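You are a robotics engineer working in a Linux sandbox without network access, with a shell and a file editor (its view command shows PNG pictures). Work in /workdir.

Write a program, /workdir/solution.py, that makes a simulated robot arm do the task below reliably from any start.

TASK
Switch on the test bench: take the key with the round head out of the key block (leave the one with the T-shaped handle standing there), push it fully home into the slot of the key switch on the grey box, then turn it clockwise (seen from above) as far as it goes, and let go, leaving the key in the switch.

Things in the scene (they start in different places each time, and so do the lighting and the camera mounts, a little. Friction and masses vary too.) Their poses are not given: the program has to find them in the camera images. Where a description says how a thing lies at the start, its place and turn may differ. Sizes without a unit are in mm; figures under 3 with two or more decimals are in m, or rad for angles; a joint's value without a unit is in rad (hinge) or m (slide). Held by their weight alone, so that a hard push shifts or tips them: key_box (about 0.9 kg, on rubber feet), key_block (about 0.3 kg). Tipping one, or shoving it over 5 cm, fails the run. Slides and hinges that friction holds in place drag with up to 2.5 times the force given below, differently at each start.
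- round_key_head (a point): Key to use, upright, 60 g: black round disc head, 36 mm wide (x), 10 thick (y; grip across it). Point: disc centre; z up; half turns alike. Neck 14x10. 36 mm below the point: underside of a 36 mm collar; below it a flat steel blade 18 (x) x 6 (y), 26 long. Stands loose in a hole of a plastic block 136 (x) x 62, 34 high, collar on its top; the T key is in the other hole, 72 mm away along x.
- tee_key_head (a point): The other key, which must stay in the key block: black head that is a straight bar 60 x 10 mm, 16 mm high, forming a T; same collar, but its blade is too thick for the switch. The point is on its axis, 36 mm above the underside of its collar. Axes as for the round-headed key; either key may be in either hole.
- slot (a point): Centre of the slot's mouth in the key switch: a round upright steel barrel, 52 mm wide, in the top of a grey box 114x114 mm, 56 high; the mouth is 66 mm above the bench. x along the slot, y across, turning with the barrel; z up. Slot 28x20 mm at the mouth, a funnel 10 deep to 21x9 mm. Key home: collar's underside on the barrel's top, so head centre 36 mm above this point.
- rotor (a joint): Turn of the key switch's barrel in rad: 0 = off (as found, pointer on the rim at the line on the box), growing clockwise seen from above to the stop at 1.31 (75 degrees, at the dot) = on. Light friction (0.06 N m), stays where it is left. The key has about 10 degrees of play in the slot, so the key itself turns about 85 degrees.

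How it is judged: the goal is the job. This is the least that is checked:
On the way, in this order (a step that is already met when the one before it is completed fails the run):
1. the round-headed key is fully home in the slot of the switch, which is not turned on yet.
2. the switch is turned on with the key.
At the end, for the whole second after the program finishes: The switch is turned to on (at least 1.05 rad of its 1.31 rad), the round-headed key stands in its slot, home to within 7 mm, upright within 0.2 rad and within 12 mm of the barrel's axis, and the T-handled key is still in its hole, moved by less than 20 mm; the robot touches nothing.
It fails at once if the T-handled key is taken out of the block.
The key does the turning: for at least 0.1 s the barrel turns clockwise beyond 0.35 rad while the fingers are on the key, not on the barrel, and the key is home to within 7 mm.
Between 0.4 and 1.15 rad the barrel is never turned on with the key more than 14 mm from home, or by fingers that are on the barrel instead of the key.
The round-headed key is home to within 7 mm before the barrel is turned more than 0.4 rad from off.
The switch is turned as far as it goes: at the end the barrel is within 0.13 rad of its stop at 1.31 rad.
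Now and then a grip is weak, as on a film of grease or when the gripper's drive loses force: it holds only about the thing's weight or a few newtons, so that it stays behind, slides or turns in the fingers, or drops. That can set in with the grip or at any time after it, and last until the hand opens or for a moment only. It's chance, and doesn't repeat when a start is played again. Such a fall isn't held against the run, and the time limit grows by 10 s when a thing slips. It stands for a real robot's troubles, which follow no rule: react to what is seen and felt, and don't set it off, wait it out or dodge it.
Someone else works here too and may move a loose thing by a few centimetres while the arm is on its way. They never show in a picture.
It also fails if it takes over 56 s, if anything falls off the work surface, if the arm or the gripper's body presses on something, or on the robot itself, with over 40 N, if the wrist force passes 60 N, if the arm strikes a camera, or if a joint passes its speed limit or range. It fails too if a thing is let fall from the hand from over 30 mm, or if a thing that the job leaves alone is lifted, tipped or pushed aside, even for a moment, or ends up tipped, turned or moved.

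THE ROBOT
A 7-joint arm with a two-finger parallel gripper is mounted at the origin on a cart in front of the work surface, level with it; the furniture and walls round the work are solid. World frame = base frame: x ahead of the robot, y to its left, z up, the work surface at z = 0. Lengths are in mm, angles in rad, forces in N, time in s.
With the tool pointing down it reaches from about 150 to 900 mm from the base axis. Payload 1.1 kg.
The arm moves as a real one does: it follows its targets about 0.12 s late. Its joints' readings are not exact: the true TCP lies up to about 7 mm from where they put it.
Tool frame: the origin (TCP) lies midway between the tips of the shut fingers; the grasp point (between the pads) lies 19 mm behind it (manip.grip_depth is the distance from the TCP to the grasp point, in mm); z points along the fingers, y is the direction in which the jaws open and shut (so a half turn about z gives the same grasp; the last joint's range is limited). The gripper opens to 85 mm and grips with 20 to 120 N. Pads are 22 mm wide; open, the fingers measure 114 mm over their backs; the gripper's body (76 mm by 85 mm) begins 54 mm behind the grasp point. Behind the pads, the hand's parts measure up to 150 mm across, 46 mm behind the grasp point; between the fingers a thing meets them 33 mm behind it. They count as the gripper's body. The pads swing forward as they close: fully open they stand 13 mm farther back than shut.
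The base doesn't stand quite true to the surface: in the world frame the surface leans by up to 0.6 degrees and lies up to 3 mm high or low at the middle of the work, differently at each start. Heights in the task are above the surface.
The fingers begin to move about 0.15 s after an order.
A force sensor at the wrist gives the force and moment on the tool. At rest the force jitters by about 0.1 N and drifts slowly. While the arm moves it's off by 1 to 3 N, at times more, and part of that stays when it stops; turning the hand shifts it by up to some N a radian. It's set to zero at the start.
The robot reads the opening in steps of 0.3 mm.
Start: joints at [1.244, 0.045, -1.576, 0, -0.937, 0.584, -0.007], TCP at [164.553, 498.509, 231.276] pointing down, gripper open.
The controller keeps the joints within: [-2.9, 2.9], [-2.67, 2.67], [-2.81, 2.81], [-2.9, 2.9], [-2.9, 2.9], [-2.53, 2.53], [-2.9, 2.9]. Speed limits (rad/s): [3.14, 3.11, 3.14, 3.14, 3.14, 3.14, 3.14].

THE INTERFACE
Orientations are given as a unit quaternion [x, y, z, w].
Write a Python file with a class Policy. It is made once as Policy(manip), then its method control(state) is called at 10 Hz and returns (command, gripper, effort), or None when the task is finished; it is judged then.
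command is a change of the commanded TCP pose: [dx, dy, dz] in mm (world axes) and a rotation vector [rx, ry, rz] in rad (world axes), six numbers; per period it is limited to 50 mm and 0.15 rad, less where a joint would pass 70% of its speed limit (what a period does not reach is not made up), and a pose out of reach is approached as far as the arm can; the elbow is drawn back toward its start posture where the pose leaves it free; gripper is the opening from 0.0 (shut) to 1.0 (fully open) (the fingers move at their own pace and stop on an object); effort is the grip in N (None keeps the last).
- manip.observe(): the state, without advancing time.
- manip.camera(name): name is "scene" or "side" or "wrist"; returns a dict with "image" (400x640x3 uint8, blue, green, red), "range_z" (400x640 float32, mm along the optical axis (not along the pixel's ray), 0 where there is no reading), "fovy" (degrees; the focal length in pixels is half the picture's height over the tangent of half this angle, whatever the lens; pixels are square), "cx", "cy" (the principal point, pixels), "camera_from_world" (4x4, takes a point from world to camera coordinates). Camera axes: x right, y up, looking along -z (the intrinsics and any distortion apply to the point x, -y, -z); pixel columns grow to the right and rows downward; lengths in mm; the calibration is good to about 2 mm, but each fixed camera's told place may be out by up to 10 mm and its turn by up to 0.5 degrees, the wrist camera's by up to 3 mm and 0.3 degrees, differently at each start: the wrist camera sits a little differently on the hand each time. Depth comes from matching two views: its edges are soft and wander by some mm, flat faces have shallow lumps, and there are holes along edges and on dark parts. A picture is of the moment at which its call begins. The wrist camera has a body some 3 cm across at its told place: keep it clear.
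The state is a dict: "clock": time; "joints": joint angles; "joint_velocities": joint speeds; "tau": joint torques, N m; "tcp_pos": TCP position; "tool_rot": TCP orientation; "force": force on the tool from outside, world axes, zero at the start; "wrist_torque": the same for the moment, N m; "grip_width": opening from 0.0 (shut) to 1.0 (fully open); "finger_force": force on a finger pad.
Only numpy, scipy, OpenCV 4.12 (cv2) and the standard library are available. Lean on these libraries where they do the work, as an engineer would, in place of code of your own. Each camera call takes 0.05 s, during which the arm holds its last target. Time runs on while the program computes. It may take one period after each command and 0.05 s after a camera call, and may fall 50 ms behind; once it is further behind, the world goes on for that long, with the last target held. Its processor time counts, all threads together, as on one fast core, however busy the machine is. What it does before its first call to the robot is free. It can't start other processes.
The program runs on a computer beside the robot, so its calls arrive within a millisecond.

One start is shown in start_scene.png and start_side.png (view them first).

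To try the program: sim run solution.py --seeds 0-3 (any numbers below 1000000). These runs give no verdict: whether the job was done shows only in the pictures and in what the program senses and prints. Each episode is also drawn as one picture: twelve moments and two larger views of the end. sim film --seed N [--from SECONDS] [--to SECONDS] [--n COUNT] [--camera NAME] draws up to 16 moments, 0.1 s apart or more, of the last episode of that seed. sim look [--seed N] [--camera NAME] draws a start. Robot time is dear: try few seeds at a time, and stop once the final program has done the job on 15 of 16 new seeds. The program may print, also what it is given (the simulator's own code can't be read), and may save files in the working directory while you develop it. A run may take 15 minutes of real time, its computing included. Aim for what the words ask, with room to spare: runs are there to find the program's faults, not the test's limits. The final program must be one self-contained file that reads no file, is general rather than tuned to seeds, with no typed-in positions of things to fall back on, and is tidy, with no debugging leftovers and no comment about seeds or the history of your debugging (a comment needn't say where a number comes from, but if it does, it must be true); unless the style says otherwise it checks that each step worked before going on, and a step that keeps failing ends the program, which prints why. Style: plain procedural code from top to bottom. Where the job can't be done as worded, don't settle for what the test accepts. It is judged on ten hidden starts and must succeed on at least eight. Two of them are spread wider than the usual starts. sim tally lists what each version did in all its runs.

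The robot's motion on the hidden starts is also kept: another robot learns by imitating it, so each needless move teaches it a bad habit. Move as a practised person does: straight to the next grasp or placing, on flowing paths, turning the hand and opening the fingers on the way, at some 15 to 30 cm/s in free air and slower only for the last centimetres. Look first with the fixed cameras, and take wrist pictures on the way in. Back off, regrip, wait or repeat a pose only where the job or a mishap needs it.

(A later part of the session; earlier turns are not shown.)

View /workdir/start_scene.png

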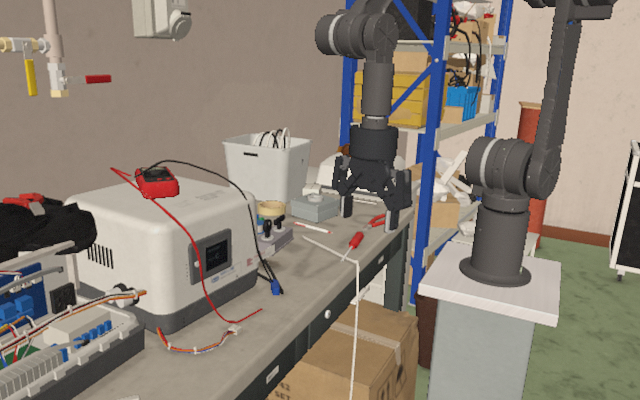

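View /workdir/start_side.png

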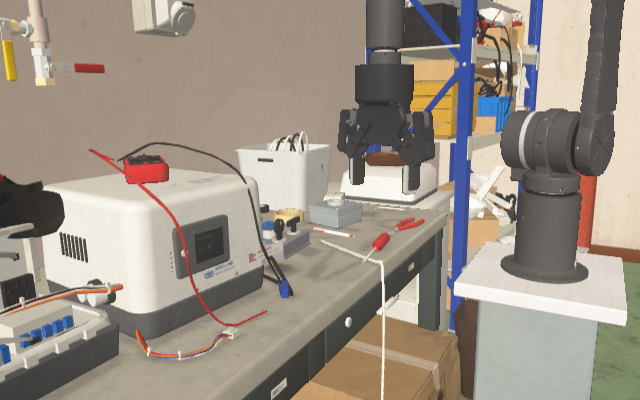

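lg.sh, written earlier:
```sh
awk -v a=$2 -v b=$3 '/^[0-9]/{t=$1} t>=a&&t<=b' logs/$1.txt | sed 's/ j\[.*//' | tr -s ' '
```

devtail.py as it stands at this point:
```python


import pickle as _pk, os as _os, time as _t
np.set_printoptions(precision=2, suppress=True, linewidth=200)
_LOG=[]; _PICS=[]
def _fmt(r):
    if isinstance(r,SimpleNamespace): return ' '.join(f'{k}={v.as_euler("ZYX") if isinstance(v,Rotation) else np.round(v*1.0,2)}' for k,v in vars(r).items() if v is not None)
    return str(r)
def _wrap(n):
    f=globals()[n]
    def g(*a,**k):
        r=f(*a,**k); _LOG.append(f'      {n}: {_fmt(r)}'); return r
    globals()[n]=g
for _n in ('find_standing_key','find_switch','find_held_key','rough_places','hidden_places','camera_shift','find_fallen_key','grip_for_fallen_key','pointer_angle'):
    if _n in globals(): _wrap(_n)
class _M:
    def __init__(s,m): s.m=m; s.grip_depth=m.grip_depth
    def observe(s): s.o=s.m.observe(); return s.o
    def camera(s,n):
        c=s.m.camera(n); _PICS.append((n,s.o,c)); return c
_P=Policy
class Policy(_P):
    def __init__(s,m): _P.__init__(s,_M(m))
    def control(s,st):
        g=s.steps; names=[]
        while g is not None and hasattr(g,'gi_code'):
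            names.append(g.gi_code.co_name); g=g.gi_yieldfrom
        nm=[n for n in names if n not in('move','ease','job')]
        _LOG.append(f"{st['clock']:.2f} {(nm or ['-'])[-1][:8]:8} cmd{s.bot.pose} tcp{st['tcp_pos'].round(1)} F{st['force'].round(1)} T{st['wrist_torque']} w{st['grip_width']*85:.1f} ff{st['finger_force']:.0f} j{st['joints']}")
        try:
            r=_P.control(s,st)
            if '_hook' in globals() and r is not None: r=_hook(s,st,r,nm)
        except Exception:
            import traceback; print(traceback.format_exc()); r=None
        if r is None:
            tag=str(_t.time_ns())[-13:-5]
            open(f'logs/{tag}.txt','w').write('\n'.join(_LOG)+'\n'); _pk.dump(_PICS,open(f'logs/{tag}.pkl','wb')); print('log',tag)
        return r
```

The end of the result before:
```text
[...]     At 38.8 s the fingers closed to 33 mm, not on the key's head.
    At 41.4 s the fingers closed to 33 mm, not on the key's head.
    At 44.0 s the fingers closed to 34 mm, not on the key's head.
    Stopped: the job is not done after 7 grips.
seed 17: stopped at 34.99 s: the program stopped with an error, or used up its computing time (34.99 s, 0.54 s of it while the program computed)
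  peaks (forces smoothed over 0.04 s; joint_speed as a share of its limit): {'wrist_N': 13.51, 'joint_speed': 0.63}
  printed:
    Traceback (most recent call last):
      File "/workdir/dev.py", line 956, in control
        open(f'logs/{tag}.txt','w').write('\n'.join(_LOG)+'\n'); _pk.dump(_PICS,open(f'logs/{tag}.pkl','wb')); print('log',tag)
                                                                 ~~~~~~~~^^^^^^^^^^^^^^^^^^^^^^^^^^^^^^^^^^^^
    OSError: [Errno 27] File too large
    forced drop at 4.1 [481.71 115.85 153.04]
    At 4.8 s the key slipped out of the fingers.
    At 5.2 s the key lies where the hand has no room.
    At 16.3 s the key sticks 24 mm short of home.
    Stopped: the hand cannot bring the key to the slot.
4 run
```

```bash
cd /workdir; python3 - <<'E'
s=open('devtail.py').read()
s=s.replace("_pk.dump(_PICS,open(f'logs/{tag}.pkl','wb'))","_os.mkdir(f'logs/{tag}'); [_pk.dump(p,open(f'logs/{tag}/{p[1][\"clock\"]:06.2f}.pkl','wb')) for p in _PICS]")
open('devtail.py','w').write(s)
E
ls -la logs; for f in logs/*.txt; do tail -1 $f | cut -c1-30; done; sed -i 's/ | sed .s\/ j.*\/\/. / /' lg.sh; cat lg.sh; t=$(basename $(grep -l '^34\.' logs/*.txt | xargs grep -L '^40\.') .txt); bash lg.sh $t 4.5 18 | cut -c1-190
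```

```bash
cd /workdir; sim film --seed 17 --from 5 --to 18 --n 16 --camera wrist; sim film --seed 17 --from 5 --to 18 --n 16 --camera side;  sim film --seed 16 --from 5.5 --to 14 --n 16 --camera wrist; sim film --seed 15 --from 6 --to 12 --n 8 --camera wrist
```

```text
total 245844
drwxr-xr-x 2 agent agent     4096 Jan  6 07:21 .
drwxr-xr-x 7 agent agent     4096 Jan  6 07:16 ..
-rw-r--r-- 1 agent agent 67108864 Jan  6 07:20 00209484.pkl
-rw-r--r-- 1 agent agent    66699 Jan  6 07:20 00209484.txt
-rw-r--r-- 1 agent agent 67108864 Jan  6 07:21 01001637.pkl
-rw-r--r-- 1 agent agent    86872 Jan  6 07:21 01001637.txt
-rw-r--r-- 1 agent agent 50199698 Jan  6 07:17 98694183.pkl
-rw-r--r-- 1 agent agent    21280 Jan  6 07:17 98694183.txt
-rw-r--r-- 1 agent agent 67108864 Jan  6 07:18 98979595.pkl
-rw-r--r-- 1 agent agent    23844 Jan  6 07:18 98979595.txt
34.99 carry_to cmd[ 542.09 -31
44.19 open_fin cmd[470.59 -30.
      pointer_angle: 1.3200000
12.34 reach_fo cmd[ 504.6  -27
awk -v a=$2 -v b=$3 '/^[0-9]/{t=$1} t>=a&&t<=b' logs/$1.txt | tr -s ' '
4.50 carry_to cmd[490.27 -3.93 178.28 1.35 0.01 0. ] tcp[488.7 24.2 173.4] F[-1.1 0.2 -0.4] T[ 0.03 -0.02 0.01] w12.6 ff0 j[ 0.05 -0. -1.74 -0.01 -0.92 0.48 -1.42]
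4.60 carry_to cmd[492.45 -32.85 178.28 1.22 0.01 0. ] tcp[490.6 0.9 178. ] F[-0.8 0.8 0.3] T[0.05 0. 0.01] w12.6 ff0 j[ 0. -0. -1.73 -0.01 -0.92 0.49 -1.36]
 find_held_key: None
 find_switch: None
4.75 carry_to cmd[494.63 -61.77 178.28 1.09 0.02 0. ] tcp[493.7 -33.7 183. ] F[-0.1 1.6 -0.2] T[0.05 0. 0. ] w0.7 ff0 j[-0.07 -0. -1.72 -0.01 -0.92 0.5 -1.28]
 find_standing_key: None
 find_switch: None
 find_standing_key: None
 find_fallen_key: None
4.97 reach_fo cmd[496.15 -81.27 180.75 1.01 0.01 0. ] tcp[494. -64.1 182.4] F[ 0.2 1.9 -0.3] T[0.07 0.01 0.01] w0.0 ff0 j[-0.12 0.01 -1.71 -0.01 -0.92 0.5 -1.2 ]
5.07 reach_fo cmd[496.99 -91.31 185.41 0.99 0.01 0. ] tcp[495.2 -78.1 183.4] F[ 0.9 -0.2 0.1] T[-0.03 -0. 0. ] w6.0 ff0 j[-0.15 0.02 -1.7 -0.01 -0.92 0.51 -1.18]
5.17 reach_fo cmd[497.12 -91.76 191.75 0.99 0. 0. ] tcp[496.5 -89.1 186.7] F[ 0.1 -1.2 0. ] T[-0.08 -0.01 0.03] w20.6 ff0 j[-0.18 0.02 -1.69 -0.01 -0.92 0.51 -1.17]
 find_standing_key: None
 find_switch: mouth=[ 531.27 -309.28 62.41] yaw=-0.1 lead=0.4
 find_standing_key: None
 find_fallen_key: head=[ 511.87 -255.82 30.68] turn=[3.06 0.31 0.05] share=0.9
 grip_for_fallen_key: None
5.43 reach_fo cmd[496.54 -82.51 198.64 0.99 0. 0. ] tcp[497.3 -91. 191.9] F[ 0.4 -0.4 -0.1] T[-0.05 -0. -0. ] w41.9 ff0 j[-0.19 0.02 -1.68 -0. -0.92 0.52 -1.17]
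5.53 reach_fo cmd[495.26 -64.05 202.37 0.99 0. 0. ] tcp[496.1 -83.5 195.8] F[ 0.6 -0.5 0. ] T[-0.09 -0. 0. ] w41.9 ff0 j[-0.17 0.02 -1.68 -0. -0.93 0.53 -1.15]
5.63 reach_fo cmd[493.29 -36.7 202.2 0.99 0. 0. ] tcp[496.7 -66.2 201.7] F[ 0.4 -0.8 -0.5] T[-0.07 0.01 0.02] w41.9 ff0 j[-0.14 0. -1.68 -0. -0.93 0.53 -1.12]
 find_standing_key: None
 find_switch: mouth=[ 531.05 -309. 62.39] yaw=-0.11 lead=1.15
 find_standing_key: None
 find_fallen_key: None
5.86 reach_fo cmd[491.83 -16.44 201.84 0.99 0. 0. ] tcp[495. -33.4 204.9] F[ 0.6 -0.6 0.2] T[-0.1 0.01 0.01] w41.9 ff0 j[-0.08 -0.01 -1.68 0. -0.94 0.53 -1.06]
5.96 reach_fo cmd[490.91 -3.66 201.43 0.99 0. 0. ] tcp[492.5 -19.5 203.3] F[0.6 0.2 1.1] T[-0. 0. 0.03] w41.9 ff0 j[-0.05 -0.01 -1.69 0. -0.94 0.53 -1.03]
6.06 reach_fo cmd[490.58 0.86 200.98 0.99 0. 0. ] tcp[491.3 -6.1 202.5] F[0.2 1.3 0.5] T[ 0.05 0.01 -0. ] w41.9 ff0 j[-0.02 -0.02 -1.7 0. -0.94 0.53 -1.01]
 find_standing_key: None
 find_switch: mouth=[ 531.19 -308.84 62.22] yaw=-0.11 lead=1.6
 find_standing_key: None
 find_fallen_key: None
6.21 reach_fo cmd[490.58 0.86 200. 0.99 0. 0. ] tcp[490.7 1.4 201.8] F[0.5 0. 0.5] T[-0.01 0.01 0. ] w41.9 ff0 j[-0.01 -0.02 -1.7 0. -0.94 0.52 -0.99]
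6.31 reach_fo cmd[500.32 0.86 199.35 0.99 0. 0. ] tcp[490.7 1.6 201.3] F[-0.4 -0.1 0.4] T[-0.02 0.06 0.01] w41.9 ff0 j[-0.01 -0.02 -1.7 0. -0.94 0.52 -0.99]
6.41 reach_fo cmd[519.81 0.86 199.05 0.99 0. 0. ] tcp[497.8 1.6 200.3] F[-0.6 -0.6 0. ] T[-0.02 0.08 0.01] w41.9 ff0 j[-0.01 -0. -1.68 0. -0.94 0.52 -0.99]
 find_standing_key: None
 find_switch: None
 find_standing_key: None
 find_fallen_key: None
6.61 reach_fo cmd[548.81 0.86 199.13 0.99 0. 0. ] tcp[521.6 1.5 199.3] F[-1.5 0.6 -0.1] T[-0. 0.13 0. ] w41.9 ff0 j[-0.01 0.06 -1.63 0. -0.92 0.54 -0.99]
6.71 reach_fo cmd[577.81 0.86 199.24 0.99 0. 0. ] tcp[543.6 1.3 200.5] F[-0.8 -0.7 0.5] T[-0.01 0.04 0.01] w41.9 ff0 j[-0.01 0.11 -1.58 0. -0.9 0.56 -0.99]
6.81 reach_fo cmd[599.67 0.86 199.35 0.99 0. 0. ] tcp[571.6 1.2 200.5] F[ 0.1 -0.2 0.4] T[-0.02 -0.05 -0. ] w41.9 ff0 j[-0.01 0.17 -1.51 0. -0.88 0.58 -0.99]
 find_standing_key: None
 find_switch: None
 find_standing_key: None
 find_fallen_key: None
6.96 reach_fo cmd[614.02 0.86 199.49 0.99 0. 0. ] tcp[598.7 1. 198.7] F[ 1. 0.3 -0.6] T[-0.01 -0.01 0.02] w41.9 ff0 j[-0.01 0.23 -1.44 0. -0.86 0.6 -0.99]
7.06 reach_fo cmd[620.58 0.86 199.64 0.99 0. 0. ] tcp[610.1 1. 199.1] F[0.4 0.3 0.4] T[-0.01 -0.01 0.02] w41.9 ff0 j[-0.01 0.26 -1.41 0. -0.86 0.62 -0.99]
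7.16 reach_fo cmd[620.58 0.86 200. 0.99 0. 0. ] tcp[618.1 1.2 199.6] F[ 0.8 0. -0.1] T[ 0. -0.03 0.01] w41.9 ff0 j[-0.01 0.28 -1.39 0. -0.85 0.62 -0.99]
 find_standing_key: None
 find_switch: None
 find_standing_key: None
 find_fallen_key: None
7.31 reach_fo cmd[613.69 7.75 200.24 0.99 0. 0. ] tcp[619.8 2.1 200.1] F[ 0.7 0. -0.4] T[-0.05 0.01 0.02] w41.9 ff0 j[-0. 0.28 -1.38 0. -0.85 0.63 -0.99]
7.41 reach_fo cmd[599.9 21.54 200.35 0.99 0. 0. ] tcp[615.7 8. 200.5] F[ 1.7 -0.2 0.2] T[-0.04 -0.07 0.02] w41.9 ff0 j[ 0.01 0.27 -1.4 -0. -0.85 0.63 -0.98]
7.51 reach_fo cmd[579.39 42.04 200.33 0.99 0. 0. ] tcp[602.6 21. 200.5] F[ 1.3 0.3 -0.2] T[-0.07 -0.02 0.02] w41.9 ff0 j[ 0.03 0.24 -1.43 -0. -0.86 0.61 -0.96]
 find_standing_key: None
 find_switch: None
 find_standing_key: None
 find_fallen_key: None
7.72 reach_fo cmd[558.89 62.55 200.31 0.99 0. 0. ] tcp[578.6 45.6 202. ] F[ 1.1 -1.4 -0. ] T[-0.08 -0.07 0.02] w41.9 ff0 j[ 0.07 0.19 -1.49 -0. -0.88 0.59 -0.91]
7.82 reach_fo cmd[538.38 83.06 200.28 0.99 0. 0. ] tcp[563. 60.5 200.9] F[ 1. -0.6 -0.7] T[-0.05 -0.02 0. ] w41.9 ff0 j[ 0.1 0.16 -1.52 -0. -0.89 0.58 -0.88]
7.92 reach_fo cmd[518.36 103.08 200.24 0.99 0. 0. ] tcp[542.8 80.4 200.9] F[ 0.4 0.8 -1. ] T[-0.01 0.02 0.01] w41.9 ff0 j[ 0.14 0.12 -1.57 -0. -0.9 0.56 -0.84]
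 find_standing_key: None
 find_switch: None
 find_standing_key: None
 find_fallen_key: None
8.07 reach_fo cmd[503.64 117.79 200.21 0.99 0. 0. ] tcp[519.3 103.9 201.7] F[ 0.8 -0.4 0.5] T[-0.02 0.02 0.01] w41.9 ff0 j[ 0.19 0.07 -1.61 -0. -0.91 0.55 -0.8 ]
8.17 reach_fo cmd[494.23 127.21 200.16 0.99 0. 0. ] tcp[507.3 115.7 201.3] F[ 0.7 -0.1 -0.5] T[-0. 0.06 0.01] w41.9 ff0 j[ 0.22 0.05 -1.63 -0. -0.92 0.54 -0.77]
8.27 reach_fo cmd[490.58 130.86 200.11 0.99 0. 0. ] tcp[497. 125.3 201. ] F[0. 0.6 0.2] T[0.06 0.07 0.01] w41.9 ff0 j[ 0.24 0.03 -1.65 -0. -0.92 0.54 -0.75]
 find_standing_key: None
 find_switch: None
 find_standing_key: None
 find_fallen_key: None
8.47 reach_fo cmd[490.58 130.86 200. 0.99 0. 0. ] tcp[491.3 131. 200.9] F[0. 0.4 0.1] T[-0.02 0.02 0.01] w41.9 ff0 j[ 0.25 0.02 -1.66 -0. -0.93 0.53 -0.73]
8.57 reach_fo cmd[483.69 123.96 199.93 0.99 0. 0. ] tcp[490.3 130.7 200.5] F[ 1. 0.5 -0. ] T[ 0.04 -0.03 0.01] w41.9 ff0 j[ 0.25 0.02 -1.66 -0. -0.93 0.53 -0.73]
8.67 reach_fo cmd[469.9 110.17 199.89 0.99 0. 0. ] tcp[483.8 125.3 199.9] F[ 0.5 0.7 -0.1] T[ 0.04 -0.03 0.04] w41.9 ff0 j[ 0.25 0. -1.68 -0. -0.93 0.52 -0.74]
 find_standing_key: None
 find_switch: None
 find_standing_key: None
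 find_fallen_key: head=[487.57 -50.96 14.3 ] turn=[-2.77 -1.46 -2.04] share=0.93
 grip_for_fallen_key: head=[ 6. 0. -11.85] turn=[3.14 0.96 3.14] by_rim=0.0
8.82 reach_fo cmd[463.13 91.07 195.67 0.94 0.03 0.01] tcp[469.4 109.7 200.3] F[-0.8 2. 0.8] T[0.02 0.05 0.02] w41.9 ff0 j[ 0.22 -0.03 -1.72 -0. -0.95 0.52 -0.76]
8.92 reach_fo cmd[463.86 67.55 187.05 0.86 0.08 0.04] tcp[465.9 93.8 198. ] F[-1.3 0.8 2.3] T[0.05 0.03 0.03] w41.9 ff0 j[ 0.2 -0.03 -1.72 -0.01 -0.96 0.52 -0.74]
9.02 reach_fo cmd[469.9 42.2 174.32 0.73 0.16 0.07] tcp[463.2 70.9 189.8] F[-0.8 -0.9 0.1] T[ 0.03 0.07 -0.01] w41.9 ff0 j[ 0.16 0. -1.7 -0.02 -0.96 0.55 -0.7 ]
 find_standing_key: None
 find_switch: None
 find_standing_key: None
 find_fallen_key: head=[488.03 -51.36 15.94] turn=[-3.01 -1.48 -1.79] share=0.88
9.17 reach_fo cmd[475.78 17.88 159.66 0.6 0.24 0.1 ] tcp[469.3 41.2 174.3] F[-0.3 0.7 0.4] T[ 0.05 -0.07 0.01] w41.9 ff0 j[ 0.11 0.09 -1.65 -0.03 -0.97 0.6 -0.61]
9.27 reach_fo cmd[481.2 -4.57 142.12 0.47 0.32 0.11] tcp[473.8 21.7 163. ] F[ 0.8 0.8 -0.1] T[ 0.04 -0.1 0.01] w41.9 ff0 j[ 0.07 0.16 -1.6 -0.04 -0.97 0.64 -0.54]
 find_standing_key: None
 find_switch: None
 find_standing_key: None
 find_fallen_key: None
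 find_fallen_key: None
9.47 reach_fo cmd[485.78 -23.54 121.96 0.34 0.4 0.11] tcp[478.8 -7.6 139.7] F[-0.4 0.9 1. ] T[ 0.09 -0.13 -0.01] w41.9 ff0 j[ 0.01 0.28 -1.53 -0.04 -0.97 0.7 -0.44]
9.57 reach_fo cmd[488.79 -36. 108.9 0.21 0.48 0.11] tcp[481.9 -21.8 128.6] F[ 0.4 -1. 1. ] T[ 0.02 -0.22 0.04] w41.9 ff0 j[-0.02 0.34 -1.49 -0.04 -0.97 0.73 -0.37]
 find_standing_key: None
 find_switch: None
 find_standing_key: None
 find_fallen_key: head=[487.28 -55.32 16.09] turn=[-2.48 -1.55 -2.34] share=0.99
 grip_for_fallen_key: head=[ 4.23 0. -16.5 ] turn=[3.14 1.22 3.14] by_rim=0.0
9.72 reach_fo cmd[488.54 -44.34 98.85 0.08 0.51 0.09] tcp[485.7 -38.3 108.8] F[ 0.1 -0.8 -0.3] T[ 0.02 -0.32 0.01] w41.9 ff0 j[-0.07 0.44 -1.42 -0.03 -0.97 0.78 -0.27]
9.82 reach_fo cmd[488.47 -46.37 96.24 -0.05 0.5 0.05] tcp[485.7 -44.5 100.8] F[ 1.6 -1.6 -1.3] T[-0.02 -0.37 0.03] w41.9 ff0 j[-0.09 0.47 -1.41 -0.01 -0.96 0.8 -0.19]
 find_standing_key: None
 find_switch: None
 find_standing_key: None
 find_fallen_key: head=[487.26 -55.35 15.84] turn=[-1.88 -1.55 -2.93] share=0.99
9.97 reach_fo cmd[488.32 -45.53 96.95 -0.18 0.43 0.01] tcp[486.8 -49. 96.6] F[ 1.8 -1.2 -0.5] T[-0.07 -0.33 0.03] w41.9 ff0 j[-0.11 0.46 -1.42 0.01 -0.96 0.78 -0.07]
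10.07 reach_fo cmd[488.32 -45.53 96.95 -0.31 0.37 0. ] tcp[486.4 -48.2 95.7] F[ 0.9 0.6 -1.1] T[-0. -0.22 0.04] w41.9 ff0 j[-0.12 0.42 -1.46 0.02 -0.95 0.74 0.02]
 find_standing_key: None
 find_switch: None
 find_standing_key: None
 find_fallen_key: head=[487.1 -55.6 16.09] turn=[-1.85 -1.55 -2.97] share=0.99
10.22 reach_fo cmd[488.2 -45.78 97.22 -0.44 0.37 0. ] tcp[485. -47.5 98.5] F[ 1.2 -0.4 0.9] T[-0.04 -0.16 0.05] w41.9 ff0 j[-0.15 0.37 -1.52 0.05 -0.94 0.69 0.13]
10.32 reach_fo cmd[488.2 -45.78 97.22 -0.57 0.37 0. ] tcp[485.7 -47.4 98.4] F[ 0.7 -0.5 -0.4] T[-0.04 -0.18 0.05] w41.9 ff0 j[-0.17 0.35 -1.53 0.08 -0.93 0.68 0.22]
 find_standing_key: None
 find_switch: None
 find_standing_key: None
 find_fallen_key: head=[486.89 -55.86 16.53] turn=[-1.98 -1.56 -2.84] share=1.0
10.47 reach_fo cmd[488.03 -46.17 97.56 -0.7 0.36 0. ] tcp[485.5 -48.1 97.7] F[ 1.3 -1.4 -0.3] T[-0.06 -0.15 0.06] w41.9 ff0 j[-0.2 0.34 -1.55 0.11 -0.93 0.66 0.33]
10.57 reach_fo cmd[488.03 -46.17 97.56 -0.83 0.36 0. ] tcp[485.6 -47.9 97.5] F[ 1.7 -1.1 0.2] T[-0.1 -0.15 0.04] w41.9 ff0 j[-0.23 0.32 -1.57 0.14 -0.93 0.64 0.41]
 find_standing_key: None
 find_switch: None
 find_standing_key: None
 find_fallen_key: head=[487.01 -56.1 16.43] turn=[-1.88 -1.56 -2.94] share=1.0
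10.72 reach_fo cmd[488.11 -46.37 97.49 -0.96 0.36 0. ] tcp[485.1 -48.1 97.9] F[ 1.3 -0.9 -0.4] T[-0.12 -0.1 0.07] w41.9 ff0 j[-0.26 0.3 -1.6 0.18 -0.92 0.62 0.52]
10.82 reach_fo cmd[488.11 -46.37 97.49 -1.09 0.36 0. ] tcp[485.6 -48. 97.5] F[ 1.1 -0.7 0. ] T[-0.1 -0.1 0.07] w41.9 ff0 j[-0.28 0.29 -1.62 0.2 -0.92 0.6 0.6 ]
 find_standing_key: None
 find_switch: None
 find_standing_key: None
 find_fallen_key: head=[487.03 -56.16 16.78] turn=[-2.47 -1.55 -2.36] share=1.0
10.97 reach_fo cmd[488.29 -46.42 97.85 -1.22 0.36 0.01] tcp[485.2 -48.1 97.5] F[ 1.4 -0.9 0.1] T[-0.13 -0.09 0.07] w41.9 ff0 j[-0.31 0.26 -1.65 0.24 -0.91 0.58 0.71]
11.07 reach_fo cmd[488.29 -46.42 97.85 -1.35 0.36 0.01] tcp[485.8 -47.8 97.5] F[ 1.7 -0.9 0.3] T[-0.16 -0.05 0.06] w41.9 ff0 j[-0.33 0.24 -1.68 0.26 -0.91 0.55 0.79]
 find_standing_key: None
 find_switch: None
 find_standing_key: None
 find_fallen_key: head=[487.2 -56.18 16.95] turn=[-3.05 -1.53 -1.77] share=1.0
11.22 reach_fo cmd[488.82 -46.56 97.99 -1.48 0.36 0.05] tcp[485.6 -48. 97.6] F[ 1.6 -1.2 0.1] T[-0.18 -0.04 0.07] w41.9 ff0 j[-0.35 0.2 -1.73 0.3 -0.9 0.51 0.9 ]
11.32 reach_fo cmd[489.1 -46.63 88.38 -1.58 0.36 0.05] tcp[486.7 -47.9 96.4] F[ 0.8 -2. 0.4] T[-0.13 0.02 0.09] w41.9 ff0 j[-0.37 0.16 -1.78 0.32 -0.89 0.47 0.98]
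 find_standing_key: None
 find_switch: None
 find_standing_key: None
 find_fallen_key: None
 find_fallen_key: None
11.54 reach_fo cmd[488.87 -46.57 69.04 -1.64 0.36 0.05] tcp[487.5 -47.9 86.7] F[ 0.9 -1.6 0.9] T[-0.14 0.05 0.06] w41.9 ff0 j[-0.38 0.14 -1.83 0.34 -0.86 0.42 1.07]
11.64 reach_fo cmd[488.82 -46.56 41.09 -1.66 0.36 0.05] tcp[491.2 -48. 73.8] F[-0.2 -3.3 1.2] T[-0.1 0.05 0.07] w41.9 ff0 j[-0.38 0.14 -1.85 0.36 -0.84 0.39 1.09]
 find_standing_key: None
 find_switch: None
 find_standing_key: None
 find_fallen_key: head=[485.98 -56.37 17.04] turn=[-0.31 -1.49 1.77] share=1.0
11.79 reach_fo cmd[488.23 -46.53 22.88 -1.7 0.36 -0. ] tcp[487. -46.2 43.2] F[ 0.3 -1.2 -0.1] T[-0.1 0.12 0.09] w41.9 ff0 j[-0.39 0.18 -1.88 0.37 -0.82 0.36 1.1 ]
11.89 reach_fo cmd[487.16 -46.5 14.4 -1.72 0.36 -0.06] tcp[485.5 -45.6 26.7] F[ 1.6 -1.7 -0.7] T[-0.17 0.04 0.07] w41.9 ff0 j[-0.38 0.23 -1.87 0.37 -0.81 0.36 1.12]
11.99 reach_fo cmd[486.07 -46.48 5.09 -1.72 0.36 -0.08] tcp[484.8 -45.7 14.9] F[ 1. -2.4 -0.2] T[-0.15 0.01 0.06] w41.9 ff0 j[-0.38 0.27 -1.84 0.35 -0.81 0.38 1.14]
12.09 reach_fo cmd[486.07 -46.48 3.17 -1.72 0.36 -0.08] tcp[484.8 -46.2 6.1] F[ 1.5 -2.6 -0.5] T[-0.17 -0.01 0.05] w41.9 ff0 j[-0.37 0.31 -1.83 0.35 -0.8 0.39 1.15]
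12.19 close_fi cmd[486.07 -46.48 3.17 -1.72 0.36 -0.08] tcp[484.2 -45.8 3. ] F[ 0.6 -1.9 -0.5] T[-0.17 0. 0.08] w41.9 ff0 j[-0.37 0.32 -1.82 0.35 -0.8 0.4 1.15]
12.29 close_fi cmd[486.07 -46.48 3.17 -1.72 0.36 -0.08] tcp[485.1 -46. 3.4] F[ 0.7 -1.5 -0.1] T[-0.15 -0. 0.07] w36.2 ff0 j[-0.37 0.32 -1.82 0.34 -0.8 0.4 1.15]
12.39 close_fi cmd[486.07 -46.48 3.17 -1.72 0.36 -0.08] tcp[485.8 -46.1 3.9] F[ 0.5 -1.7 -0.2] T[-0.17 -0.01 0.05] w21.3 ff0 j[-0.37 0.32 -1.82 0.34 -0.8 0.4 1.15]
12.49 close_fi cmd[486.07 -46.48 3.17 -1.72 0.36 -0.08] tcp[486.2 -46.1 4.2] F[ 0.2 -1.6 -0.1] T[-0.16 0.01 0.07] w9.3 ff51 j[-0.37 0.32 -1.82 0.34 -0.8 0.4 1.15]
12.59 carry_to cmd[486.07 -46.48 12.92 -1.72 0.36 -0.08] tcp[486.2 -46.2 4.5] F[ 0.3 -1.7 -1.5] T[-0.21 0.01 0.07] w9.3 ff51 j[-0.37 0.32 -1.82 0.34 -0.8 0.4 1.15]
12.69 carry_to cmd[486.07 -46.48 22.92 -1.72 0.36 -0.08] tcp[485.5 -46.1 9.8] F[ 0.7 -1.6 -1.3] T[-0.22 -0.02 0.06] w9.3 ff51 j[-0.37 0.31 -1.81 0.34 -0.81 0.41 1.16]
12.79 carry_to cmd[486.07 -46.48 32.92 -1.72 0.36 -0.08] tcp[485.9 -46.1 20.4] F[ 0.7 -1.5 -0.2] T[-0.2 -0.01 0.06] w9.3 ff51 j[-0.37 0.29 -1.81 0.34 -0.82 0.42 1.17]
12.89 carry_to cmd[486.07 -46.48 52.67 -1.72 0.36 -0.08] tcp[486.2 -46. 32.8] F[ 0.9 -1.7 -1.4] T[-0.23 -0.04 0.06] w9.3 ff51 j[-0.37 0.27 -1.8 0.34 -0.83 0.43 1.17]
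 find_held_key: head=[ 5.05 0. -15.8 ] turn=[3.14 1.22 3.14] share=1.0 by_rim=0.0
 find_switch: None
13.04 carry_to cmd[487.71 -53.92 72.67 -1.68 0.34 -0.08] tcp[487.1 -47.3 54.8] F[ 1.3 -1. -0.4] T[-0.21 -0.02 0.05] w9.3 ff51 j[-0.37 0.24 -1.78 0.33 -0.85 0.45 1.19]
13.14 carry_to cmd[491.46 -70.88 92.33 -1.61 0.29 -0.07] tcp[487.1 -54. 70.7] F[ 1. -1.3 -0.7] T[-0.15 0.03 0.08] w9.3 ff51 j[-0.36 0.23 -1.76 0.3 -0.87 0.47 1.18]
 find_held_key: head=[ 5.01 0. -15.7 ] turn=[3.14 1.23 3.14] share=1.0 by_rim=0.0
 find_switch: None
13.29 carry_to cmd[496.94 -95.74 106.53 -1.48 0.22 -0.06] tcp[493.4 -73.1 93.9] F[ 0.9 -0.8 -0.6] T[-0.08 -0.05 0.05] w9.3 ff51 j[-0.35 0.21 -1.71 0.24 -0.88 0.51 1.15]
13.39 carry_to cmd[ 503.19 -124.05 126.24 -1.35 0.14 -0.04] tcp[496.2 -93. 105.8] F[ 0.4 -1.3 -2.2] T[-0.07 -0.03 0.06] w9.3 ff51 j[-0.33 0.21 -1.68 0.17 -0.88 0.52 1.09]
 find_held_key: head=[ 4.98 0. -15.97] turn=[3.14 1.22 3.14] share=1.0 by_rim=0.0
 find_switch: None
13.54 carry_to cmd[ 509.45 -152.37 138.32 -1.22 0.06 -0.03] tcp[ 504.6 -124.9 127.5] F[ 1.1 -1.5 0.3] T[ 0.02 -0.11 0.04] w9.3 ff51 j[-0.31 0.19 -1.64 0.08 -0.89 0.53 0.99]
13.64 carry_to cmd[ 515.71 -180.66 142.01 -1.09 -0.02 -0.02] tcp[ 506.8 -147.4 136.6] F[-0.7 -0.6 -0.5] T[0.07 0.08 0.05] w9.3 ff51 j[-0.31 0.18 -1.63 0.02 -0.88 0.53 0.9 ]
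 find_held_key: head=[ 5.09 0. -15.85] turn=[3.14 1.23 3.14] share=1.0 by_rim=0.0
 find_switch: None
13.79 carry_to cmd[ 521.95 -208.93 142.06 -0.96 -0.1 -0.01] tcp[ 518. -180.4 146.6] F[ 0.6 -0.5 0.2] T[0.17 0.02 0.07] w9.3 ff51 j[-0.31 0.15 -1.64 -0.05 -0.86 0.49 0.77]
13.89 carry_to cmd[ 528.18 -237.18 142.06 -0.83 -0.18 -0.01] tcp[ 524.3 -203.1 146.6] F[ 0.8 -0.5 -1.4] T[0.16 0.06 0.07] w9.3 ff51 j[-0.32 0.13 -1.67 -0.08 -0.83 0.44 0.66]
 find_held_key: head=[ 5. 0. -15.87] turn=[3.14 1.23 3.14] share=1.0 by_rim=0.0
 find_switch: mouth=[ 531.98 -311.23 62.76] yaw=-0.1 lead=2.09
14.04 carry_to cmd[ 534.53 -265.34 142.69 -0.7 -0.26 -0. ] tcp[ 529.9 -235.6 146.5] F[ 0.2 -0.9 -0.3] T[0.24 0.16 0.07] w9.3 ff51 j[-0.36 0.11 -1.71 -0.11 -0.79 0.37 0.49]
14.14 carry_to cmd[ 539.69 -288.21 142.69 -0.57 -0.34 -0. ] tcp[ 536.5 -259.7 147.1] F[ 2.2 -1.4 -0.8] T[0.15 0.19 0.07] w9.3 ff51 j[-0.39 0.08 -1.75 -0.1 -0.76 0.31 0.34]
 find_held_key: head=[ 4.94 0. -15.78] turn=[3.14 1.24 3.14] share=1.0 by_rim=0.0
 find_switch: mouth=[ 531.18 -309.61 62.87] yaw=-0.11 lead=3.37
14.29 carry_to cmd[ 542.78 -303.21 143.02 -0.44 -0.42 -0. ] tcp[ 540. -286.6 146.7] F[ 0.8 0.3 -0.1] T[0.16 0.32 0.06] w9.3 ff51 j[-0.46 0.05 -1.8 -0.06 -0.72 0.23 0.12]
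14.39 carry_to cmd[ 544.35 -310.86 143.02 -0.31 -0.5 -0. ] tcp[ 543.9 -297. 146.8] F[ 1.3 -1.2 0.4] T[0.12 0.29 0.06] w9.3 ff51 j[-0.51 0.03 -1.84 0.01 -0.69 0.18 -0.06]
 find_held_key: head=[ 5. 0. -15.79] turn=[3.14 1.23 3.14] share=1.0 by_rim=0.0
 find_switch: mouth=[ 530.49 -309.5 63.1 ] yaw=-0.1 lead=4.58
14.54 carry_to cmd[ 543.67 -310.8 143.16 -0.2 -0.58 -0. ] tcp[ 543.7 -304.2 145.4] F[ 1.1 -1.8 -0.4] T[0.11 0.4 0.08] w9.3 ff51 j[-0.58 0.01 -1.89 0.14 -0.67 0.13 -0.31]
14.64 carry_to cmd[ 543.67 -310.8 143.16 -0.13 -0.66 -0. ] tcp[ 545. -303.5 145.3] F[ 2.4 -1. 0.3] T[0.12 0.42 0.08] w9.3 ff51 j[-0.63 -0.01 -1.93 0.25 -0.65 0.1 -0.5 ]
 find_held_key: head=[ 4.96 0. -15.92] turn=[3.14 1.23 3.14] share=1.0 by_rim=0.0
 find_switch: mouth=[ 530.1 -310.22 63.33] yaw=-0.11 lead=5.56
14.79 carry_to cmd[ 543.36 -311.65 143.31 -0.11 -0.74 -0. ] tcp[ 544.4 -302.4 144.2] F[ 1. -0.9 -0.5] T[0.09 0.5 0.06] w9.3 ff51 j[-0.7 -0.03 -1.98 0.43 -0.64 0.07 -0.75]
14.89 carry_to cmd[ 543.36 -311.65 143.31 -0.11 -0.82 -0. ] tcp[ 546.2 -302.2 145.3] F[ 1.7 -0.6 0.2] T[0.04 0.49 0.05] w9.3 ff51 j[-0.75 -0.05 -2.03 0.57 -0.62 0.04 -0.94]
 find_held_key: head=[ 4.99 0. -15.81] turn=[3.14 1.23 3.14] share=1.0 by_rim=0.0
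 find_switch: mouth=[ 529.8 -311.19 63.45] yaw=-0.11 lead=6.55
15.04 carry_to cmd[ 542.96 -312.65 143.48 -0.11 -0.9 -0. ] tcp[ 545.4 -301.2 144.5] F[ 1.3 -0.6 0. ] T[0.07 0.62 0.06] w9.3 ff51 j[-0.81 -0.07 -2.12 0.79 -0.6 0.02 -1.18]
15.14 carry_to cmd[ 542.96 -312.65 143.48 -0.11 -0.98 -0. ] tcp[ 546.9 -301.9 146. ] F[ 2. -0.5 0.8] T[0.05 0.59 0.07] w9.3 ff51 j[-0.85 -0.08 -2.17 0.97 -0.58 0.02 -1.37]
 find_held_key: head=[ 4.97 0. -15.91] turn=[3.14 1.23 3.14] share=1.0 by_rim=0.0
 find_switch: mouth=[ 528.92 -311.79 63.24] yaw=-0.11 lead=6.55
15.29 carry_to cmd[ 542.18 -313.26 143.24 -0.11 -1.06 -0. ] tcp[ 546.4 -301.9 145.2] F[ 0.6 -0.7 -0.1] T[0.06 0.72 0.07] w9.3 ff51 j[-0.89 -0.09 -2.24 1.2 -0.56 0.04 -1.62]
15.39 carry_to cmd[ 542.12 -313.31 133.31 -0.11 -1.14 -0. ] tcp[ 548. -301.6 147.5] F[ 1.3 -1. 1.1] T[0.04 0.61 0.07] w9.3 ff51 j[-0.92 -0.08 -2.29 1.37 -0.55 0.07 -1.81]
 find_held_key: head=[ 5. 0. -15.91] turn=[3.14 1.22 3.14] share=1.0 by_rim=0.0
 find_switch: None
15.54 carry_to cmd[ 542.06 -313.24 120.29 -0.11 -1.2 -0. ] tcp[ 547.9 -301.6 139.8] F[0.9 0.1 1.3] T[0.06 0.73 0.1 ] w9.3 ff51 j[-0.95 -0.05 -2.35 1.59 -0.55 0.13 -2.05]
15.64 carry_to cmd[ 542.06 -313.24 114.78 -0.11 -1.22 -0. ] tcp[ 547.6 -303.4 130.4] F[ 1. -0.9 0.2] T[0.04 0.77 0.06] w9.3 ff51 j[-0.97 -0.01 -2.39 1.73 -0.55 0.17 -2.21]
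 find_held_key: head=[ 4.94 0. -15.9 ] turn=[3.14 1.22 3.14] share=1.0 by_rim=0.0
 find_switch: None
15.79 carry_to cmd[ 542.1 -313.25 119.01 -0.11 -1.22 -0. ] tcp[ 545.6 -304.1 119.7] F[ 1.2 -0.7 0. ] T[0.07 0.86 0.06] w9.3 ff51 j[-0.98 0.03 -2.41 1.81 -0.56 0.19 -2.3 ]
15.89 lower_ke cmd[ 542.1 -313.25 115.41 -0.11 -1.22 -0. ] tcp[ 545.8 -303.8 121.3] F[ 1.2 -0.2 0.9] T[0.06 0.75 0.07] w9.3 ff51 j[-0.98 0.03 -2.41 1.81 -0.56 0.19 -2.31]
15.99 lower_ke cmd[ 542.1 -313.25 111.81 -0.11 -1.22 -0. ] tcp[ 545.7 -304.2 120.5] F[ 1.4 -0.4 1.4] T[0.05 0.73 0.05] w9.3 ff51 j[-0.99 0.03 -2.41 1.82 -0.57 0.19 -2.33]
16.09 lower_ke cmd[ 542.1 -313.25 108.21 -0.11 -1.22 -0. ] tcp[ 544.9 -303.8 115.5] F[ 1.4 -0.7 0.1] T[0.06 0.76 0.08] w9.3 ff51 j[-0.99 0.05 -2.41 1.84 -0.57 0.19 -2.34]
16.19 lower_ke cmd[ 542.1 -313.25 104.61 -0.11 -1.22 -0. ] tcp[ 545.1 -303.3 111.9] F[-0.7 -0.7 12.3] T[-0.24 -0.85 -0.06] w9.3 ff52 j[-0.99 0.06 -2.41 1.85 -0.58 0.19 -2.36]
16.29 lower_ke cmd[ 542.1 -313.25 109.91 -0.11 -1.22 -0. ] tcp[ 546.3 -303.3 111.9] F[-0.1 -2. 13.6] T[-0.39 -1.14 -0.18] w9.3 ff52 j[-0.99 0.07 -2.41 1.86 -0.59 0.2 -2.37]
 find_held_key: head=[ 5.03 0. -15.9 ] turn=[3.14 1.23 3.14] share=1.0 by_rim=0.0
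16.44 carry_to cmd[ 542.1 -313.25 119.91 -0.11 -1.22 -0. ] tcp[ 545.2 -303. 112.2] F[ 2.5 -1. 5.3] T[-0.09 -0.06 0.05] w9.3 ff51 j[-0.99 0.06 -2.41 1.85 -0.59 0.19 -2.35]
16.54 carry_to cmd[ 542.1 -313.25 129.91 -0.11 -1.22 -0. ] tcp[ 542.7 -302.5 114.8] F[ 1. -0.6 -0.2] T[0.06 0.81 0.05] w9.3 ff51 j[-1. 0.04 -2.42 1.82 -0.59 0.17 -2.32]
16.64 carry_to cmd[ 542.1 -313.25 149.66 -0.11 -1.22 -0. ] tcp[ 541.9 -300.7 123.8] F[ 1.3 -0.5 -0.3] T[0.07 0.83 0.07] w9.3 ff51 j[-1. 0.01 -2.41 1.78 -0.6 0.16 -2.27]
16.74 carry_to cmd[ 542.13 -313.25 159.66 -0.11 -1.23 -0. ] tcp[ 542. -300. 139.4] F[ 1.3 -0.5 1. ] T[0.05 0.73 0.07] w9.3 ff51 j[-1. -0.03 -2.41 1.73 -0.61 0.14 -2.21]
 find_held_key: head=[ 4.91 0. -15.9 ] turn=[3.14 1.24 3.14] share=1.0 by_rim=0.0
 find_switch: None
16.89 carry_to cmd[ 542.19 -313.26 159.91 -0.11 -1.24 -0. ] tcp[ 542.6 -301.6 155. ] F[ 1.4 -0.3 1. ] T[0.06 0.74 0.06] w9.3 ff51 j[-1.01 -0.06 -2.4 1.71 -0.63 0.14 -2.17]
16.99 carry_to cmd[ 542.24 -313.26 150.41 -0.11 -1.24 -0. ] tcp[ 542.6 -302.1 155.9] F[ 1. -0.3 1.5] T[0.05 0.73 0.07] w9.3 ff51 j[-1.01 -0.06 -2.4 1.7 -0.63 0.14 -2.18]
 find_held_key: head=[ 4.98 0. -15.97] turn=[3.14 1.22 3.14] share=1.0 by_rim=0.0
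 find_switch: None
17.14 carry_to cmd[ 542.17 -313.26 143.14 -0.11 -1.22 -0. ] tcp[ 543.3 -304.8 151. ] F[ 1.2 -1.1 0.7] T[0.06 0.75 0.02] w9.3 ff51 j[-1.01 -0.04 -2.4 1.73 -0.63 0.14 -2.21]
17.24 carry_to cmd[ 542.17 -313.26 143.14 -0.11 -1.22 -0. ] tcp[ 543. -304.3 145.6] F[ 1.2 -0.6 0.3] T[0.06 0.8 0.08] w9.3 ff51 j[-1.01 -0.03 -2.4 1.73 -0.63 0.14 -2.22]
 find_held_key: head=[ 4.82 0. -15.92] turn=[3.14 1.23 3.14] share=1.0 by_rim=0.0
 find_switch: None
17.39 carry_to cmd[ 542.17 -313.26 152.89 -0.11 -1.22 -0. ] tcp[ 542.6 -304.3 143.1] F[ 1.3 -0.7 -0.2] T[0.07 0.79 0.06] w9.3 ff51 j[-1.01 -0.02 -2.4 1.73 -0.63 0.13 -2.21]
17.49 carry_to cmd[ 542.19 -313.26 152.89 -0.11 -1.23 -0. ] tcp[ 542. -303.3 145.9] F[ 1. -0.1 0.9] T[0.05 0.78 0.08] w9.3 ff51 j[-1.01 -0.04 -2.4 1.71 -0.63 0.13 -2.19]
 find_held_key: head=[ 4.9 0. -15.94] turn=[3.14 1.23 3.14] share=1.0 by_rim=0.0
 find_switch: None
17.64 carry_to cmd[ 542.25 -313.26 144.09 -0.11 -1.23 -0. ] tcp[ 543.2 -303.1 150.5] F[0.7 0.2 0.7] T[0.09 0.74 0.1 ] w9.3 ff51 j[-1.01 -0.04 -2.4 1.71 -0.63 0.12 -2.19]
17.74 carry_to cmd[ 542.25 -313.26 143.34 -0.11 -1.23 -0. ] tcp[ 544.6 -305.8 149.5] F[ 1.7 -0.7 1.2] T[0.05 0.74 0.03] w9.3 ff51 j[-1.01 -0.03 -2.4 1.73 -0.63 0.13 -2.22]
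 find_held_key: head=[ 4.89 0. -15.92] turn=[3.14 1.23 3.14] share=1.0 by_rim=0.0
 find_switch: None
17.89 carry_to cmd[ 542.2 -313.26 143.3 -0.11 -1.23 -0. ] tcp[ 544.3 -304.4 144.7] F[ 1. -0.2 0.6] T[0.08 0.82 0.06] w9.3 ff51 j[-1.01 -0.02 -2.4 1.75 -0.64 0.13 -2.23]
17.99 carry_to cmd[ 542.2 -313.26 143.3 -0.11 -1.23 -0. ] tcp[ 544.3 -303.9 144.7] F[ 1. -0.5 0.8] T[0.08 0.76 0.06] w9.3 ff51 j[-1.01 -0.02 -2.4 1.75 -0.64 0.13 -2.23]
 find_held_key: head=[ 4.96 0. -15.9 ] turn=[3.14 1.23 3.14] share=1.0 by_rim=0.0
 find_switch: None
```

```text
picture: /workdir/pics/part_0_17.png
picture: /workdir/pics/part_1_17.png
picture: /workdir/pics/part_2_16.png
picture: /workdir/pics/part_3_15.png
```

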